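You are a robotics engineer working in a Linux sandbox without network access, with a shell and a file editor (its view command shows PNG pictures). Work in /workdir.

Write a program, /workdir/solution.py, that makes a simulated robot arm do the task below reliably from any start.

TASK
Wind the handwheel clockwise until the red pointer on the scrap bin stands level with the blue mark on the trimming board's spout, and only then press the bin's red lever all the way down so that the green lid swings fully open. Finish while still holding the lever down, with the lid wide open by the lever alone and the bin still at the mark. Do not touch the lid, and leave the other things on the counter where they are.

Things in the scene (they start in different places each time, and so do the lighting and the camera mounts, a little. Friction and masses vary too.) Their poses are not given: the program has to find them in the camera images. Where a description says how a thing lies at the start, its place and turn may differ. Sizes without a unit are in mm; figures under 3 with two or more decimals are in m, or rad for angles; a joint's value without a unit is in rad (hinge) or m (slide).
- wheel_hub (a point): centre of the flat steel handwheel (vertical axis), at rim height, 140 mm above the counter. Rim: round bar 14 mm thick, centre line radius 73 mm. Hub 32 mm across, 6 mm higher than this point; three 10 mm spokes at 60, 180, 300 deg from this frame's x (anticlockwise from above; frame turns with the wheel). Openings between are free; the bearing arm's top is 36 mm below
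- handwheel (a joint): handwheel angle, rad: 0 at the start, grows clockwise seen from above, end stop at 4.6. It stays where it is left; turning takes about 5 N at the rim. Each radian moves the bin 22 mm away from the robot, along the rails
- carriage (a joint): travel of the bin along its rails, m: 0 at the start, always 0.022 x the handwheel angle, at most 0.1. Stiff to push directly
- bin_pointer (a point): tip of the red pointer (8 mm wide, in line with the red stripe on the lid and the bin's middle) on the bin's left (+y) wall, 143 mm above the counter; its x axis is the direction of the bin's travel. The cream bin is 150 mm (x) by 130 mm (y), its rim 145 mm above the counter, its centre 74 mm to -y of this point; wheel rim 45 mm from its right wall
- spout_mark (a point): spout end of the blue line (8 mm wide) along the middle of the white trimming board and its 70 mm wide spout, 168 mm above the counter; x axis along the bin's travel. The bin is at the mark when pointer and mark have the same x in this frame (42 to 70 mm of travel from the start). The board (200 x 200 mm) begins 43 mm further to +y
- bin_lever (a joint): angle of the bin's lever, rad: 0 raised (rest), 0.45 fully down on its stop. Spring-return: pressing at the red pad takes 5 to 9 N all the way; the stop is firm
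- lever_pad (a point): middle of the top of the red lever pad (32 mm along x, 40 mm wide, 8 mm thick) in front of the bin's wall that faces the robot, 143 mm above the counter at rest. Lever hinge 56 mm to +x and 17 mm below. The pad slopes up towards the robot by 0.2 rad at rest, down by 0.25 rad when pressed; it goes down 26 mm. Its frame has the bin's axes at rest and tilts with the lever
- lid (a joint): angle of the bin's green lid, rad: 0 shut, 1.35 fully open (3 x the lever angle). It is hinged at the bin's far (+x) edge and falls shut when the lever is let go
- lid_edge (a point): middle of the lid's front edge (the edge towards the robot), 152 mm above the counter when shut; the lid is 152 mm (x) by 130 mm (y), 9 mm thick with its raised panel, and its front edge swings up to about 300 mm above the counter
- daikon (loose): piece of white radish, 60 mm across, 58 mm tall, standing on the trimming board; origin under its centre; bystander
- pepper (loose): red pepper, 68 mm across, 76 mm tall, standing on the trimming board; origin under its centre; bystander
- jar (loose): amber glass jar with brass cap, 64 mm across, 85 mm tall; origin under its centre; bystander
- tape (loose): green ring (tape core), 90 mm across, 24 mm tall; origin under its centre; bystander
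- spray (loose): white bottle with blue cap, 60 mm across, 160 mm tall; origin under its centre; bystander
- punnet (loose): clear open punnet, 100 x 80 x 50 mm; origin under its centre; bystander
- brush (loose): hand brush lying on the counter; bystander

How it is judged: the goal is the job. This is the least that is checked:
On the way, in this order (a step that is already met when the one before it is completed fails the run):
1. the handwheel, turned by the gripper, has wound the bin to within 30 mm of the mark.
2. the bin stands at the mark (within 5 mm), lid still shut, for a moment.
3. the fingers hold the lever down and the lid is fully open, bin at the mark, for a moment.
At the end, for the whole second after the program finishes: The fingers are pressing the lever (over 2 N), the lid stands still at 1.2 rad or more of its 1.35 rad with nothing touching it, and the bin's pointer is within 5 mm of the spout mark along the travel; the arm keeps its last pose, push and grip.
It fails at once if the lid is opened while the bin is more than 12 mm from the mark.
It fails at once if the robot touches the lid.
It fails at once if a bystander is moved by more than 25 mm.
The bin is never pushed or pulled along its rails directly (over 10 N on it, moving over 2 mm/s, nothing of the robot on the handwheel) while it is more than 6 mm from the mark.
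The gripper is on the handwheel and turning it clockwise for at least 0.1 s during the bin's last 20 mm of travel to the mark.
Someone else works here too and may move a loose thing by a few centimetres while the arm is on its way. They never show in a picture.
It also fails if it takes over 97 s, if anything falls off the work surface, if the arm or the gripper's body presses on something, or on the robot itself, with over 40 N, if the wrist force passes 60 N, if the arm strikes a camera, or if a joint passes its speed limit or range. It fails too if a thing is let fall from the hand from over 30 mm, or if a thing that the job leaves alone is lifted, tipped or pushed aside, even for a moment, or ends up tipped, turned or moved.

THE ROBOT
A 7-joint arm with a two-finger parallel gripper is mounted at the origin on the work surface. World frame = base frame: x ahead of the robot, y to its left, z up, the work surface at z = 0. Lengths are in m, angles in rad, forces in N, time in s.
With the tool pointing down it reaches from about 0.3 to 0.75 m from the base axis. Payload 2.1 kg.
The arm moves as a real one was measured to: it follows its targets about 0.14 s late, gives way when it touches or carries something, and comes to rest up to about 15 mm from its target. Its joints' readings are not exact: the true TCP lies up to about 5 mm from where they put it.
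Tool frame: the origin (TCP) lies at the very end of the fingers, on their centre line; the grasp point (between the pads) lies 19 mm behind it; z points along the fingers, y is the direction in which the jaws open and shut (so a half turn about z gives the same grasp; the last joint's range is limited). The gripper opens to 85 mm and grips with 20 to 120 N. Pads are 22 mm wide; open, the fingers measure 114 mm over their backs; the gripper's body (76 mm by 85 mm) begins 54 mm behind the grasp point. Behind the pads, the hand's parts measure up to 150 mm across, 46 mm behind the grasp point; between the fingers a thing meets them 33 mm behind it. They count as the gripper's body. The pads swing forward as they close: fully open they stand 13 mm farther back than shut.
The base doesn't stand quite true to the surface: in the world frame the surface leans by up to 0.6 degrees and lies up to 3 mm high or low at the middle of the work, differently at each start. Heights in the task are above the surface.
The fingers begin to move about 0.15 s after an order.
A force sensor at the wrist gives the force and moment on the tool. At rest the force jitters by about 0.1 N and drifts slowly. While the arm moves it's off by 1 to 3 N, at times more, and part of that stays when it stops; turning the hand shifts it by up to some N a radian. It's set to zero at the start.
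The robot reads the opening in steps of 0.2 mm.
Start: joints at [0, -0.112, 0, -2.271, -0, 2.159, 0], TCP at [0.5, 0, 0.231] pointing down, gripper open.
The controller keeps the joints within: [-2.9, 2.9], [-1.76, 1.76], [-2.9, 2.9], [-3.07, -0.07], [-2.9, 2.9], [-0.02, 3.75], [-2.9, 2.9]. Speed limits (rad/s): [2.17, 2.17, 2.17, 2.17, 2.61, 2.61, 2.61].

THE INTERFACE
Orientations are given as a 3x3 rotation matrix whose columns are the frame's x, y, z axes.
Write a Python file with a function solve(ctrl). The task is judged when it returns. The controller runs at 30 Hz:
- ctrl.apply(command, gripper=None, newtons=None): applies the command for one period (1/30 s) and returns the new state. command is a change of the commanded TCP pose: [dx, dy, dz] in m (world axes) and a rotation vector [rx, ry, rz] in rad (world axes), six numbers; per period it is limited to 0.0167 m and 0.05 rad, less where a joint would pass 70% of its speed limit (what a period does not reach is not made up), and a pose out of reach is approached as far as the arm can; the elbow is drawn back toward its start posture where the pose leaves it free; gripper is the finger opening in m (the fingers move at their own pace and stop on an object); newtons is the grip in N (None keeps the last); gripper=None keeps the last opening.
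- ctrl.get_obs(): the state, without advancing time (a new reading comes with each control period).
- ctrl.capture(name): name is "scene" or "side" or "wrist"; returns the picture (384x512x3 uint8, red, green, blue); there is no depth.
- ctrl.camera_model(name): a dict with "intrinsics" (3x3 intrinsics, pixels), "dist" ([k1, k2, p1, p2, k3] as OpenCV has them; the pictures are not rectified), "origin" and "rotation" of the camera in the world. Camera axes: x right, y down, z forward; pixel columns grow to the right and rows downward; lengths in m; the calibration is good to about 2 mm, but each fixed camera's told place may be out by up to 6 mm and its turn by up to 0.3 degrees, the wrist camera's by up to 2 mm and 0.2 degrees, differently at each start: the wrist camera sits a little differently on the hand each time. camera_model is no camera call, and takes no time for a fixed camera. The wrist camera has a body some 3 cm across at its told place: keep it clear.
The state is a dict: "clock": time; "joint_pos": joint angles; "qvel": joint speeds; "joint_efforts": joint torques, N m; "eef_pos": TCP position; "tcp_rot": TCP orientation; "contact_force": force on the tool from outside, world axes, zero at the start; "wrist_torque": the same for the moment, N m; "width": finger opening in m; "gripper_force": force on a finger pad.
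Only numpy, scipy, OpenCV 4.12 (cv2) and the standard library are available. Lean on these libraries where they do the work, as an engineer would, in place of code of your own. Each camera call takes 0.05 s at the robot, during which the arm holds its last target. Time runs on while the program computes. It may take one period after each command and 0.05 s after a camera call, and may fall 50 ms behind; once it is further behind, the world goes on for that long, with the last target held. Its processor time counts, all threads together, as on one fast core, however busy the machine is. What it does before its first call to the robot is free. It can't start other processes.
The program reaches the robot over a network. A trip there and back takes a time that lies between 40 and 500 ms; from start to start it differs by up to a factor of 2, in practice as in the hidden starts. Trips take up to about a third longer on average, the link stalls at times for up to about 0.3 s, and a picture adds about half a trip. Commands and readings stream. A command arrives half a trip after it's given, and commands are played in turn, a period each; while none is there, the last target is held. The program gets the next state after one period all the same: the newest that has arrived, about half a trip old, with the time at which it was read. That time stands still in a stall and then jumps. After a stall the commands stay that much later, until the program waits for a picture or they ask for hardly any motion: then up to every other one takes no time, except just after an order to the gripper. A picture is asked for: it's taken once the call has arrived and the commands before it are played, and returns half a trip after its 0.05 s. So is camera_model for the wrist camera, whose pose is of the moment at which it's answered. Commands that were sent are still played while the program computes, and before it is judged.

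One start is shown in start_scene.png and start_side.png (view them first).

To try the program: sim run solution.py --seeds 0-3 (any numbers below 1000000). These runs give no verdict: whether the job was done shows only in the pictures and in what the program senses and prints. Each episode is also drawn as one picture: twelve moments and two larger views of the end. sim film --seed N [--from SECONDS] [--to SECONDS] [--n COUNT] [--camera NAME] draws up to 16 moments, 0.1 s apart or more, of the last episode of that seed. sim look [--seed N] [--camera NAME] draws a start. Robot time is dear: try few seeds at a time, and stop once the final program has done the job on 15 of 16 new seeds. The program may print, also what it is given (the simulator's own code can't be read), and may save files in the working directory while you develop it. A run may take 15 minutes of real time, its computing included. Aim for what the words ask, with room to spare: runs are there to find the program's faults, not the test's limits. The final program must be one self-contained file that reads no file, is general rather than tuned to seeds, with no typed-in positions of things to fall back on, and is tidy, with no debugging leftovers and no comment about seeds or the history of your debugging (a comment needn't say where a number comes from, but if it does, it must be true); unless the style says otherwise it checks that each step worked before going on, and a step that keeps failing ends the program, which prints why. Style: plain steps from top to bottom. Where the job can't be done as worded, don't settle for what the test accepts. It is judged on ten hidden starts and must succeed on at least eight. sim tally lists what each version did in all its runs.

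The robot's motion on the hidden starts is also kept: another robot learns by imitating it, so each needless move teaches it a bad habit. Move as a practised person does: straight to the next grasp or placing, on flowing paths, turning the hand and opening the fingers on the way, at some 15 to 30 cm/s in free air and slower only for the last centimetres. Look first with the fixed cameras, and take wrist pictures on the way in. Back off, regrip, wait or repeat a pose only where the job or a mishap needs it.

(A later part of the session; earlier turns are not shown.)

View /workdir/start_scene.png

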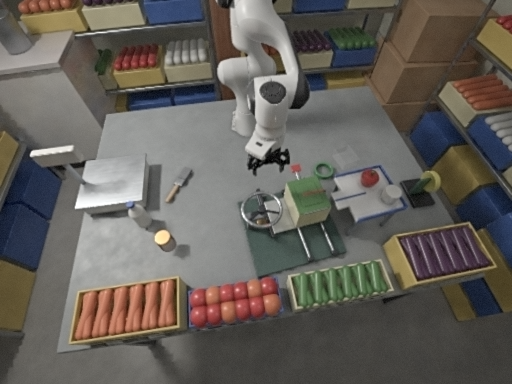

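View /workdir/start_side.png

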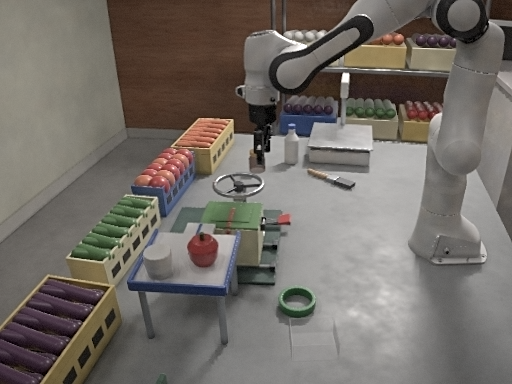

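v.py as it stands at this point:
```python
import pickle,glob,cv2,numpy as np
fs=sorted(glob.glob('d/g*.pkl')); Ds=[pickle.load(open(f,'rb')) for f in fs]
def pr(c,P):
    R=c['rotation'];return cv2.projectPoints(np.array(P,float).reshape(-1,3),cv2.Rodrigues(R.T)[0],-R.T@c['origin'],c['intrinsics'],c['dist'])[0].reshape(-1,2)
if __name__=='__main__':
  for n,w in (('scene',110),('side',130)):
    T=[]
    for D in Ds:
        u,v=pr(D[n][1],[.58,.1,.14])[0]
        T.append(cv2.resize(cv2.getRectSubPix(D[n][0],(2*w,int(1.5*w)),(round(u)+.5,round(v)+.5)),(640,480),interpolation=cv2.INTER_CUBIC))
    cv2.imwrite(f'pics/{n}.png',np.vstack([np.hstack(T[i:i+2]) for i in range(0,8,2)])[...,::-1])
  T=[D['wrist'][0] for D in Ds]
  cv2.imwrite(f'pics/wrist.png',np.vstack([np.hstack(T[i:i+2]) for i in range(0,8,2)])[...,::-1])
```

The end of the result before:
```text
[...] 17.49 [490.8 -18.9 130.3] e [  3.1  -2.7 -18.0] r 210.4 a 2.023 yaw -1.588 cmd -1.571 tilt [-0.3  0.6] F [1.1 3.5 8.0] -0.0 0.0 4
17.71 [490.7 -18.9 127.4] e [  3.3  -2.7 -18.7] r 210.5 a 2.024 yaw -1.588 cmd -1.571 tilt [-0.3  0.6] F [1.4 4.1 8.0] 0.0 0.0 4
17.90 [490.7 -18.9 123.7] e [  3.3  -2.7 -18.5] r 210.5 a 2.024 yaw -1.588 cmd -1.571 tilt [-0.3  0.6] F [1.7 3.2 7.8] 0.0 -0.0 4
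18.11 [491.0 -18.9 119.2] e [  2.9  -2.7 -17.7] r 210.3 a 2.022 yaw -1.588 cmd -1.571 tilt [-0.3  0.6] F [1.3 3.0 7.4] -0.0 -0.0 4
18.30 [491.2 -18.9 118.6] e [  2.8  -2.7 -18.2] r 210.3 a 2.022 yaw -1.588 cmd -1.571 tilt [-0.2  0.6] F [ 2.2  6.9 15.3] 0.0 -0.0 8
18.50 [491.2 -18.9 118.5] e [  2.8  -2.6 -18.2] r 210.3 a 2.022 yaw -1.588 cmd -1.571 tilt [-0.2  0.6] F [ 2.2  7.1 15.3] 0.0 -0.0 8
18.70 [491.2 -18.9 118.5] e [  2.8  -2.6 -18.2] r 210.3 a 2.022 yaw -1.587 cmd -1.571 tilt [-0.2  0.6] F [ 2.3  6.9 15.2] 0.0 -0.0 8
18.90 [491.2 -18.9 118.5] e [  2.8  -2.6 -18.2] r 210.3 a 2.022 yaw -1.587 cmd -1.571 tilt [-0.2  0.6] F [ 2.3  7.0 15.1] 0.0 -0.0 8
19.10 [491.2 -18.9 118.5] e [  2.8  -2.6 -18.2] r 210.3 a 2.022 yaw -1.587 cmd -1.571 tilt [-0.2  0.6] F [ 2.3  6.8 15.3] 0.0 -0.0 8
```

```bash
cd /workdir; cat > solution.py <<'E'
"""Wind the scrap bin to the spout's mark with the handwheel, then hold its lever down.

The fixed cameras find the bin and measure the gap between its red stripe and the blue line.
The wrist camera gives the pose by which the hand is aimed. The hand grips the wheel's rim on
the far side and turns with it, away from the bin; then the shut fingers press the lever.
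"""
from collections import deque

import cv2
import numpy as np
from scipy.ndimage import gaussian_filter1d
from scipy.optimize import least_squares
from scipy.spatial.transform import Rotation
from scipy.stats import theilslopes

# The rig's dimensions. Its frame lies on the counter under the bin's centre at the start,
# with x along the bin's travel. A rig pose is (x, y, z, yaw) in the world.
LID_CENTRE, LID_HALF = np.array([-0.001, 0.0, 0.151]), (0.0757, 0.0647)
LID_HINGE, LID_LENGTH, LID_OPEN = np.array([0.075, 0.0, 0.148]), 0.152, 1.35
PAD_CENTRE, PAD_HALF = np.array([-0.139, 0.0, 0.143]), (0.0157, 0.0197)
PAD_SLOPE, PAD_STROKE = 0.2, 0.026
SIDE_FACE = 0.0035          # how much of a lid's or pad's side shows in its colour
HUB, RIM_RADIUS, RIM_BAR = np.array([0.010, -0.190, 0.140]), 0.073, 0.007
STRIPE_SPAN, STRIPE_Z = (0.0, 0.042), 0.154
MARK_SPAN, MARK_Z = (0.088, 0.192), 0.168
TRAVEL_RANGE, TRAVEL_PER_RAD = (0.042, 0.070), 0.022

PERIOD = 1 / 30
MEAN_SPEED = 0.17           # m/s along a free path; the peak is half as much again
TURN_RATE = 1.25            # rad/s of the hand
RIM_OPENING, RIM_GRIP = 0.050, 40.0
RIM_DEPTH = 0.014           # fingertips below the middle of the rim's bar
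WIND_LEAD = 0.045           # rad by which the loaded arm stays behind its target
GAP_TOLERANCE = 0.002
PRESS_SPEED, SEAT_SPEED = 0.055, 0.02
HOLD_FORCE, BUMP_FORCE = 13.0, 22.0
TRIES = 3

FIXED_CAMERAS = ("scene", "side")
GREEN, RED, BLUE, GREY = (-1, 1, 0), (1, -1, 0), (-1, 0, 1), (1 / 3, 1 / 3, 1 / 3)
UP = np.array([0.0, 0.0, 1.0])


class Failure(Exception):
    """A step did not work; the text says why."""


# ---------------------------------------------------------------- geometry

def rot_z(angle):
    return Rotation.from_rotvec([0, 0, angle]).as_matrix()


def to_world(pose, points):
    return np.asarray(points) @ rot_z(pose[3]).T + pose[:3]


def advanced(pose, travel):
    """The pose moved along the rails."""
    return np.append(to_world(pose, [travel, 0, 0]), pose[3])


def unit(vectors):
    return vectors / np.linalg.norm(vectors, axis=-1, keepdims=True)


def bearing(vector):
    return np.arctan2(vector[1], vector[0])


# ---------------------------------------------------------------- seeing

class View:
    """A fresh picture together with the camera that took it."""

    def __init__(self, ctrl, name):
        self.picture = ctrl.capture(name).astype(np.float32)
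        camera = ctrl.camera_model(name)
        self.matrix, self.dist = camera["intrinsics"], camera["dist"]
        self.origin, self.rotation = camera["origin"], camera["rotation"]

    def eye(self, pose):
        """The camera's place in the rig frame."""
        return (self.origin - pose[:3]) @ rot_z(pose[3])

    def project(self, pose, points):
        local = (to_world(pose, points) - self.origin) @ self.rotation
        pixels, _ = cv2.projectPoints(local.reshape(-1, 3), np.zeros(3), np.zeros(3),
                                      self.matrix, self.dist)
        return pixels.reshape(*local.shape[:-1], 2)

    def sample(self, pose, points):
        """Colours at a 2-d array of rig points; NaN outside the picture."""
        pixels = self.project(pose, points).astype(np.float32)
        return cv2.remap(self.picture, pixels, None, cv2.INTER_LINEAR, borderValue=[np.nan] * 3)

    def top_view(self, corner, cell, size):
        """The level plane through corner, seen from above: columns along x, rows along y."""
        plane = self.rotation.T @ np.column_stack([[cell, 0, 0], [0, cell, 0], corner - self.origin])
        maps = cv2.initUndistortRectifyMap(self.matrix, self.dist, np.linalg.inv(plane), np.eye(3),
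                                           size, cv2.CV_32FC1)
        return cv2.remap(self.picture, *maps, cv2.INTER_LINEAR)


def find_bin(views):
    """Rough rig pose: the best match on the counter of a green lid behind a red pad."""
    cell, margin, corner = 0.005, 34, np.array([0.15, -0.55, LID_CENTRE[2]])
    greenness = redness = 0
    for view in views:
        red, green, blue = cv2.split(view.top_view(corner, cell, (160, 220)))
        total = red + green + blue + 30
        greenness += np.clip((green - np.maximum(red, blue)) / total / 0.06, 0, 1) / len(views)
        redness += np.clip((red - np.maximum(green, blue)) / total / 0.1, 0, 1) / len(views)
    grid = np.dstack(np.meshgrid(*[np.arange(-margin, margin + 1) * cell] * 2))

    def match(picture, yaw, centre, half):
        distance = np.abs(grid @ rot_z(yaw)[:2, :2] - centre[:2])
        inside = (distance < half).all(2)
        border = (distance < np.add(half, 0.015)).all(2) & ~inside
        template = inside / inside.sum() - border / border.sum()
        return cv2.matchTemplate(picture, template.astype(np.float32), cv2.TM_CCORR)

    matches = []
    for yaw in np.radians(np.arange(-45, 46, 3)):
        scores = match(greenness, yaw, LID_CENTRE, LID_HALF) + 0.4 * match(redness, yaw, PAD_CENTRE, PAD_HALF)
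        _, score, _, place = cv2.minMaxLoc(scores)
        matches.append((score, *(corner[:2] + cell * np.add(place, margin)), 0.0, yaw))
    score, *pose = max(matches)
    if score < 0.35:
        raise Failure("the fixed cameras do not show the bin")
    return np.array(pose)


def box_outline(eye, centre, half, slope, count):
    """Points and outward normals on the silhouette of a flat box whose top is at centre."""
    axes = Rotation.from_rotvec([0, slope, 0]).as_matrix().T
    points, normals = [], []
    for across, along in ((0, 1), (1, 0)):
        for normal in (-axes[across], axes[across]):
            middle = centre + normal * half[across]
            if normal @ (eye - middle) > 0:
                middle = middle - SIDE_FACE * axes[2]
            points.append(middle + np.outer(np.linspace(-0.75, 0.75, count), half[along] * axes[along]))
            normals.append(np.tile(normal, (count, 1)))
    return np.vstack(points), np.vstack(normals)


def lid_outline(eye):
    return *box_outline(eye, LID_CENTRE, LID_HALF, 0.0, 16), GREEN, "edge"


def pad_outline(eye):
    return *box_outline(eye, PAD_CENTRE, PAD_HALF, PAD_SLOPE, 8), RED, "edge"


def rim_outline(eye):
    angles = np.linspace(0, 2 * np.pi, 48, endpoint=False)
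    radial = np.column_stack([np.cos(angles), np.sin(angles), 0 * angles])
    centres = HUB + RIM_RADIUS * radial
    normals = unit(np.cross(np.cross(UP, radial), eye - centres))
    normals = np.vstack([normals, -normals])
    return np.vstack([centres, centres]) + RIM_BAR * normals, normals, GREY, "contrast"


def crosswise(x, span, z, normal=(1.0, 0.0, 0.0)):
    """Points and normals on a straight line that runs across the travel."""
    points = np.array([[x, y, z] for y in np.linspace(*span, 20)])
    return points, np.tile(normal, (len(points), 1))


def trace(view, pose, points, normals, colour, kind, reach):
    """Search along each normal for the "edge" of a colour, any "contrast" or a coloured "line".

    Returns the points at which it was found, their normals, and how far along them it lies.
    """
    step, border = 0.0005, 16
    count = round(reach / step) + border
    offsets = step * np.arange(-count, count + 1)
    colours = view.sample(pose, points[:, None] + offsets[:, None] * normals[:, None])
    profiles = colours @ np.array(colour, float)
    if kind == "line":
        response = gaussian_filter1d(profiles, 4) - profiles[:, [0, -1]].max(1, keepdims=True)
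    else:
        pixel = np.linalg.norm(view.eye(pose) - points.mean(0)) / view.matrix[0, 0]
        sigma = max(1.5, 0.6 * pixel / step)
        response = -2.5 * sigma * gaussian_filter1d(profiles, sigma, order=1)
        if kind == "contrast":
            response = np.abs(response)
    response, offsets = np.nan_to_num(response[:, border:-border]), offsets[border:-border]
    best = response.argmax(1)
    rows = np.flatnonzero((best > 0) & (best < len(offsets) - 1) & (response.max(1) > 6))
    before, peak, after = (response[rows, best[rows] + k] for k in (-1, 0, 1))
    found = offsets[best[rows]] + step * (after - before) / (2 * (2 * peak - before - after))
    return points[rows], normals[rows], found


def fit(view, pose, outlines, free, reaches):
    """Move the free components of the rig pose until the outlines lie on the picture."""
    pose = pose.copy()
    for reach in reaches:
        traced = [trace(view, pose, *outline(view.eye(pose)), reach) for outline in outlines]
        points, normals, found = (np.concatenate(column) for column in zip(*traced))
        if len(points) < 20:
            raise Failure("the wrist camera does not show the rig")
        seen = view.project(pose, points + found[:, None] * normals)
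        beside = points + 0.001 * unit(np.cross(normals, UP))
        across = unit(view.project(pose, beside) - view.project(pose, points))[:, ::-1] * [1, -1]

        def misfit(values):
            pose[free] = values
            return ((view.project(pose, points) - seen) * across).sum(1)

        result = least_squares(misfit, pose[free], loss="cauchy", f_scale=0.6, x_scale=0.01, max_nfev=12)
        pose[free] = result.x
    if (np.abs(result.fun) < 1.5).sum() < 15:
        raise Failure("the rig's outline does not fit the wrist picture")
    return pose


def find_line(view, pose, x, span, z, colour, reach):
    """Rig x of a painted line that lies within reach of x, or None if it is not seen."""
    for width in (reach, 0.005):
        found = trace(view, pose, *crosswise(x, span, z), colour, "line", width)[2]
        if len(found) < 6:
            return None
        x += np.median(found)
    return x if (np.abs(found - np.median(found)) < 0.0015).sum() >= 6 else None


class Gauge:
    """Measures the bin against the mark. Each fixed camera is compared only with itself."""

    def __init__(self, views, pose):
        self.pose = pose.copy()
        x = np.mean(TRAVEL_RANGE)
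        for reach in (0.03, 0.006):
            line = crosswise(x, MARK_SPAN, MARK_Z)
            points, _, found = trace(views["scene"], self.pose, *line, BLUE, "line", reach)
            if len(found) < 10:
                raise Failure("the scene camera does not show the blue line")
            slope, intercept = theilslopes(found, points[:, 1], method="joint")[:2]
            x += intercept
            self.pose[3] -= np.arctan(slope)
        self.marks = {name: find_line(view, self.pose, x, MARK_SPAN, MARK_Z, BLUE, 0.02)
                      for name, view in views.items()}
        if self.marks["scene"] is None:
            raise Failure("the blue line is not clear in the scene picture")

    def gap(self, views):
        """The travel that the bin still needs."""
        gaps = []
        for name, mark in self.marks.items():
            if mark is not None:
                stripe = find_line(views[name], self.pose, mark - 0.03, STRIPE_SPAN, STRIPE_Z, RED, 0.05)
                if stripe is not None:
                    gaps.append(mark - stripe)
        if not gaps:
            raise Failure("the fixed cameras do not show the lid's red stripe")
        # The pepper can hide the lines from the side, so the scene camera has the last word.
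        return np.mean(gaps) if np.ptp(gaps) < 0.004 else gaps[0]

    def lid_angle(self, scene):
        """The angle of the open lid from its front edge, or 0 if it is not near fully open."""
        cos, sin = np.cos(LID_OPEN), np.sin(LID_OPEN)
        x, _, z = LID_HINGE + LID_LENGTH * np.array([-cos, 0, sin])
        edge = crosswise(self.marks["scene"] + x, (-0.045, 0.045), z, (-sin, 0.0, -cos))
        found = trace(scene, self.pose, *edge, GREEN, "edge", 0.04)[2]
        return LID_OPEN - np.median(found) / LID_LENGTH if len(found) >= 10 else 0.0


def fixed_views(ctrl):
    return {name: View(ctrl, name) for name in FIXED_CAMERAS}


# ---------------------------------------------------------------- moving

def progress(count, rise, fall):
    """Shares of the way after each period: speed up, cruise, slow down (times as shares)."""
    t = (np.arange(count) + 0.5) / count
    speed = np.minimum(1, np.minimum(t / rise, (1 - t) / fall))
    return np.cumsum(speed) / speed.sum()


class Arm:
    """Streams targets for the hand, which always points down."""

    def __init__(self, ctrl):
        self.ctrl, self.state = ctrl, ctrl.get_obs()
        self.target = self.position.copy()
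        self.yaw = bearing(self.state["tcp_rot"][:, 0])

    @property
    def position(self):
        return self.state["eef_pos"]

    @property
    def force(self):
        return self.state["contact_force"]

    def step(self, target, yaw, gripper=None, newtons=None):
        command = [*(target - self.target), 0.0, 0.0, yaw - self.yaw]
        self.state = self.ctrl.apply(command, gripper, newtons)
        self.target, self.yaw = target, yaw

    def wait_for(self, done, seconds, gripper=None, newtons=None):
        """Hold the target until done(state); False if the time runs out first."""
        for _ in range(round(seconds / PERIOD)):
            self.step(self.target, self.yaw, gripper, newtons)
            if done(self.state):
                return True
        return False

    def settle(self):
        """Wait for the commands under way to arrive and for the arm to come to rest."""
        earliest = self.state["clock"] + 0.25
        self.wait_for(lambda s: s["clock"] > earliest and np.abs(s["qvel"]).max() < 0.04, 1.5)

    def swoop(self, goal, yaw, opening, lift=0.0, end_speed=0.0):
        """One curve that comes down on goal from above, turning and setting the fingers on the way.

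        With a lift, it leaves straight upward and turns only when the fingers are clear.
        Returns False if the hand bumps into something.
        """
        start, start_yaw, free_force = self.target, self.yaw, self.force
        above = goal + UP * np.clip(start[2] + lift - goal[2], 0.04, 0.11)
        leave = start + UP * lift if lift else (start + above) / 2
        u = np.linspace(0, 1, 200)[:, None]
        curve = (1 - u) ** 3 * start + 3 * u * (1 - u) ** 2 * leave + 3 * u ** 2 * (1 - u) * above + u ** 3 * goal
        lengths = np.append(0, np.cumsum(np.linalg.norm(np.diff(curve, axis=0), axis=1)))

        turn_from, turn_to = (0.2, 0.98) if lift else (0.0, 0.85)
        turn_time = abs(yaw - start_yaw) / (0.8 * TURN_RATE)
        duration = max(lengths[-1] / MEAN_SPEED, turn_time / (turn_to - turn_from), 0.8)
        t = np.linspace(0, 1, round(duration / PERIOD) + 1)[1:]
        travelled = lengths[-1] * t ** 2 * (3 - 2 * t) - end_speed * duration * t ** 2 * (1 - t)
        path = np.column_stack([np.interp(travelled, lengths, axis) for axis in curve.T])
        yaws = start_yaw + (yaw - start_yaw) * np.interp(t, np.linspace(turn_from, turn_to, 50),
                                                         progress(50, 0.2, 0.2))

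        # The arm's sag is trimmed out against the nearest recent path point, as the delay varies.
        recent, trim, clock = deque([start], maxlen=24), np.zeros(3), self.state["clock"]
        for share, point, point_yaw in zip(t, path, yaws):
            recent.append(point)
            if self.state["clock"] > clock:
                trim += 0.06 * min((p - self.position for p in recent), key=np.linalg.norm)
                trim, clock = np.clip(trim, -0.015, 0.015), self.state["clock"]
            self.step(point + trim, point_yaw, opening if share > 1.5 * turn_from else None)
            if np.linalg.norm(self.force - free_force) > BUMP_FORCE:
                return False
        return True

    def back_off(self, height):
        """Rise straight up to a height and stop there."""
        start, rise = self.target, height - self.target[2]
        for share in progress(24, 0.5, 0.5):
            self.step(start + UP * rise * share, self.yaw)
        self.settle()


# ---------------------------------------------------------------- the steps

def look(ctrl):
    """The rig pose for the hand, the gauge, and the travel that the bin needs."""
    for _ in range(TRIES):
        try:
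            views, wrist = fixed_views(ctrl), View(ctrl, "wrist")
            rough = find_bin(views.values())
            gauge = Gauge(views, rough)
            gap = gauge.gap(views)
            if not TRAVEL_RANGE[0] - 0.008 < gap < TRAVEL_RANGE[1] + 0.008:
                raise Failure(f"a travel of {gap * 1000:.0f} mm to the mark is not believable")
            pose = fit(wrist, rough, [lid_outline, pad_outline], [0, 1, 3], [0.02, 0.01])
            pose = fit(wrist, pose, [lid_outline, pad_outline, rim_outline], [0, 1, 2, 3],
                       [0.007, 0.005, 0.004, 0.003])
            return pose, gauge, gap
        except Failure as failure:
            reason = failure
    raise reason


def holds_rim(state):
    return abs(state["width"] - 2 * RIM_BAR) < 0.004 and state["gripper_force"] > RIM_GRIP / 2


def let_go(arm):
    if not arm.wait_for(lambda s: s["width"] > 2 * RIM_BAR + 0.006, 2.0, RIM_OPENING):
        raise Failure("the fingers do not open")


def grip_rim(ctrl, arm, pose):
    """Grip the rim on its far side, midway between two spokes. Returns the hub's place."""
    for _ in range(TRIES):
        grasp = to_world(pose, HUB + [RIM_RADIUS, 0, -RIM_DEPTH])
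        if arm.swoop(grasp, pose[3] + np.pi / 2, RIM_OPENING):
            if arm.wait_for(holds_rim, 2.0, 0.0, RIM_GRIP):
                return to_world(pose, HUB)
            let_go(arm)
        arm.back_off(grasp[2] + 0.08)
        pose = fit(View(ctrl, "wrist"), pose, [rim_outline], [0, 1], [0.03, 0.02, 0.01, 0.005, 0.003])
    raise Failure("the fingers do not get hold of the handwheel's rim")


class Wheel:
    """The handwheel in the hand. The arc that the hand follows refines the place of its centre."""

    def __init__(self, arm, hub):
        self.arm, self.hub = arm, hub[:2]
        self.weights, self.moments = 3.0 * np.eye(2), np.zeros(2)

    def centre(self):
        spoke = self.arm.position[:2] - self.hub
        self.weights += np.outer(unit(spoke), unit(spoke))
        self.moments += spoke - RIM_RADIUS * unit(spoke)
        return self.hub + np.linalg.solve(self.weights, self.moments)

    def turn(self, angle):
        """Turn the wheel clockwise by an angle."""
        arm = self.arm
        start, start_target, start_yaw = arm.position, arm.target, arm.yaw
        sweep = angle + np.sign(angle) * WIND_LEAD
        count = round((abs(sweep) / TURN_RATE + 0.6) / PERIOD)
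        ramp = min(0.5, 0.6 / (count * PERIOD))
        for share in progress(count, 0.7 * ramp, 1.3 * ramp):
            centre = np.append(self.centre(), start[2])
            on_rim = centre + rot_z(-share * sweep) @ (start - centre)
            preload = (start_target - start) * [1 - share, 1 - share, 1]
            arm.step(on_rim + preload, start_yaw - share * sweep)
            if np.linalg.norm(arm.force) > 1.5 * BUMP_FORCE:
                raise Failure("the handwheel jams")
        arm.settle()
        if not holds_rim(arm.state):
            raise Failure("the rim slipped out of the fingers")


def wind_to_mark(ctrl, arm, hub, gauge, gap):
    """Wind until the cameras show the bin at the mark. Returns the gap that is left."""
    wheel = Wheel(arm, hub)
    for _ in range(TRIES + 1):
        wheel.turn(gap / TRAVEL_PER_RAD)
        before, gap = gap, gauge.gap(fixed_views(ctrl))
        if abs(gap) < GAP_TOLERANCE:
            return gap
        if abs(before - gap) < 0.5 * abs(before) - 0.005:
            raise Failure("the bin does not follow the handwheel")
    raise Failure(f"the bin stays {gap * 1000:.1f} mm from the mark")


def push_to_stop(arm, bottom):
    """Go on down until the lever lies firmly on its stop; False if it is missed or blocked."""
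    free_force, speed = arm.force[2], PRESS_SPEED
    while arm.target[2] > bottom - 0.045:
        if arm.target[2] < bottom - 0.008:
            speed = max(SEAT_SPEED, speed - 0.005)
        arm.step(arm.target - UP * speed * PERIOD, arm.yaw)
        push, height = arm.force[2] - free_force, arm.position[2] - bottom
        if push > HOLD_FORCE and height < 0.009:
            arm.settle()
            return True
        if push > BUMP_FORCE or height < -0.012:
            break
    return False


def press_lever(ctrl, arm, pose, gauge):
    """Press the pad with shut fingers, the hand's narrow side to the lid. Returns the lid's angle."""
    lift = 0.085
    for _ in range(TRIES):
        pad = to_world(pose, PAD_CENTRE)
        if (arm.swoop(pad + UP * 0.010, pose[3], 0.0, lift, PRESS_SPEED)
                and push_to_stop(arm, pad[2] - PAD_STROKE)):
            angle = gauge.lid_angle(View(ctrl, "scene"))
            if angle > LID_OPEN - 0.1:
                return angle
        arm.back_off(pad[2] + 0.06)
        pose = fit(View(ctrl, "wrist"), pose, [pad_outline, lid_outline], [0, 1], [0.03, 0.01, 0.004])
        lift = 0.0
    raise Failure("pressing the lever does not open the lid fully")


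def solve(ctrl):
    try:
        pose, gauge, travel = look(ctrl)
        arm = Arm(ctrl)
        hub = grip_rim(ctrl, arm, pose)
        gap = wind_to_mark(ctrl, arm, hub, gauge, travel)
        let_go(arm)
        angle = press_lever(ctrl, arm, advanced(pose, travel - gap), gauge)
    except Failure as failure:
        print(f"Stopped: {failure}.")
        return
    print(f"Done: bin wound {(travel - gap) * 1000:.1f} mm, {gap * 1000:+.1f} mm to the mark; "
          f"lid at {angle:.2f} rad, lever held with {arm.force[2]:.0f} N.")
E
cat > t6.py <<'E'
from v import *
from solution import *
import time
np.set_printoptions(precision=1,suppress=True,linewidth=200)
class C:
    def __init__(s,D,x=''):s.D=D;s.x=x
    def capture(s,n):return s.D[n+s.x][0]
    def camera_model(s,n):return s.D[n+s.x][1]
if __name__=='__main__':
  for D in Ds:
    t=time.time();p,G,g=look(C(D));print(p*[1e3,1e3,1e3,57.3],G.pose*[1e3,1e3,1e3,57.3],G.marks,round(g*1e3,1),G.lid_angle(View(C(D),'scene')),round(time.time()-t,2))
  for f in sorted(glob.glob('d/r*.pkl')):
    D=pickle.load(open(f,'rb'))[1];p,G,g=look(C(D));print(G.lid_angle(View(C(D,'3'),'scene')))
E
python3 t6.py
cat > logw.py <<'E'

_solve=solve
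def solve(ctrl):
    import pickle,time
    L=[];P=[]
    class W:
        def __getattr__(s,n): return getattr(ctrl,n)
        def apply(s,c,g=None,n=None):
            o=ctrl.apply(c,g,n);L.append((np.array(c),g,o));return o
        def capture(s,n):
            im=ctrl.capture(n);P.append((n,len(L),im));return im
    og=Gauge.gap
    def gp(s,v):
        g=og(s,v);print('gap %.1f at %.2f'%(g*1e3,ctrl.get_obs()['clock']));return g
    Gauge.gap=gp
    global look
    ol=look;R=[]
    def look(c): R.append(ol(c));return R[-1]
    _solve(W())
    Gauge.gap=og;look=ol
    w=W()
    for i in range(30): w.apply(np.zeros(6))
    pickle.dump((L,P,R[0][0],R[0][2]),open('d/s%d.pkl'%(time.time()*1000),'wb'))
E
cat solution.py logw.py > dev.py; sim run dev.py --seeds 2-4
```

```text
[571.3 -34.7   0.3 -11.7] [565.  -30.    0.  -11.5] {'scene': np.float64(0.05915127719310204), 'side': None} 64.7 1.2103817920521858 0.1
[586.6 114.3  -4.    9.6] [585.  115.    0.   10.7] {'scene': np.float64(0.05270863143250321), 'side': np.float64(0.04857543267713956)} 51.7 1.236771470733458 0.09
[562.7  69.4  -4.2 -10.1] [560.  75.   0.  -9.] {'scene': np.float64(0.05626712413638383), 'side': np.float64(0.06544655558301406)} 59.6 1.3173808640586229 0.09
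[564.9 127.5  -4.6   1.3] [560.  130.    0.    1.8] {'scene': np.float64(0.04689639872468202), 'side': np.float64(0.04797043063349785)} 44.4 1.3634183953401697 0.1
[606.5 103.8  -4.8  -5.7] [605.  105.    0.   -4.5] {'scene': np.float64(0.041999659233763094), 'side': np.float64(0.0451667793366556)} 44.5 1.3454453468645182 0.09
[618.8  68.3  -1.9 -10. ] [615.   75.    0.   -9.4] {'scene': np.float64(0.0547322935088277), 'side': np.float64(0.05933616455107627)} 59.3 1.2338336307898992 0.08
[580.9  50.7   0.1  -3.6] [580.   50.    0.   -2.5] {'scene': np.float64(0.06862285762363671), 'side': np.float64(0.07170220524668608)} 70.9 1.1545559181384477 0.07
[568.9  18.6  -2.   -7. ] [565.   25.    0.   -6.1] {'scene': np.float64(0.04699039177454262), 'side': None} 50.8 1.3357550785633805 0.09
0.0
0.0
seed 2: ran (12.47 s, 0.09 s of it while the program computed)
  peaks (forces smoothed over 0.04 s; joint_speed as a share of its limit): {'wrist_N': 24.43, 'joint_speed': 0.57}
  printed:
    gap 59.6 at 0.68
    gap -0.2 at 6.43
    Done: bin wound 59.8 mm, -0.2 mm to the mark; lid at 1.39 rad, lever held with 17 N.
seed 3: ran (12.06 s, 0.11 s of it while the program computed)
  peaks (forces smoothed over 0.04 s; joint_speed as a share of its limit): {'wrist_N': 21.28, 'joint_speed': 0.51}
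  printed:
    gap 44.4 at 0.49
    gap 0.2 at 5.80
    Done: bin wound 44.2 mm, +0.2 mm to the mark; lid at 1.38 rad, lever held with 15 N.
seed 4: ran (22.22 s, 0.05 s of it while the program computed)
  peaks (forces smoothed over 0.04 s; joint_speed as a share of its limit): {'wrist_N': 21.86, 'joint_speed': 0.56}
  printed:
    gap 59.3 at 0.55
    gap -0.9 at 7.58
    Stopped: pressing the lever does not open the lid fully.
seed 2 drawn, picture: /workdir/pics/film_13_2.png
seed 3 drawn, picture: /workdir/pics/film_13_3.png
seed 4 drawn, picture: /workdir/pics/film_13_4.png
3 run
```

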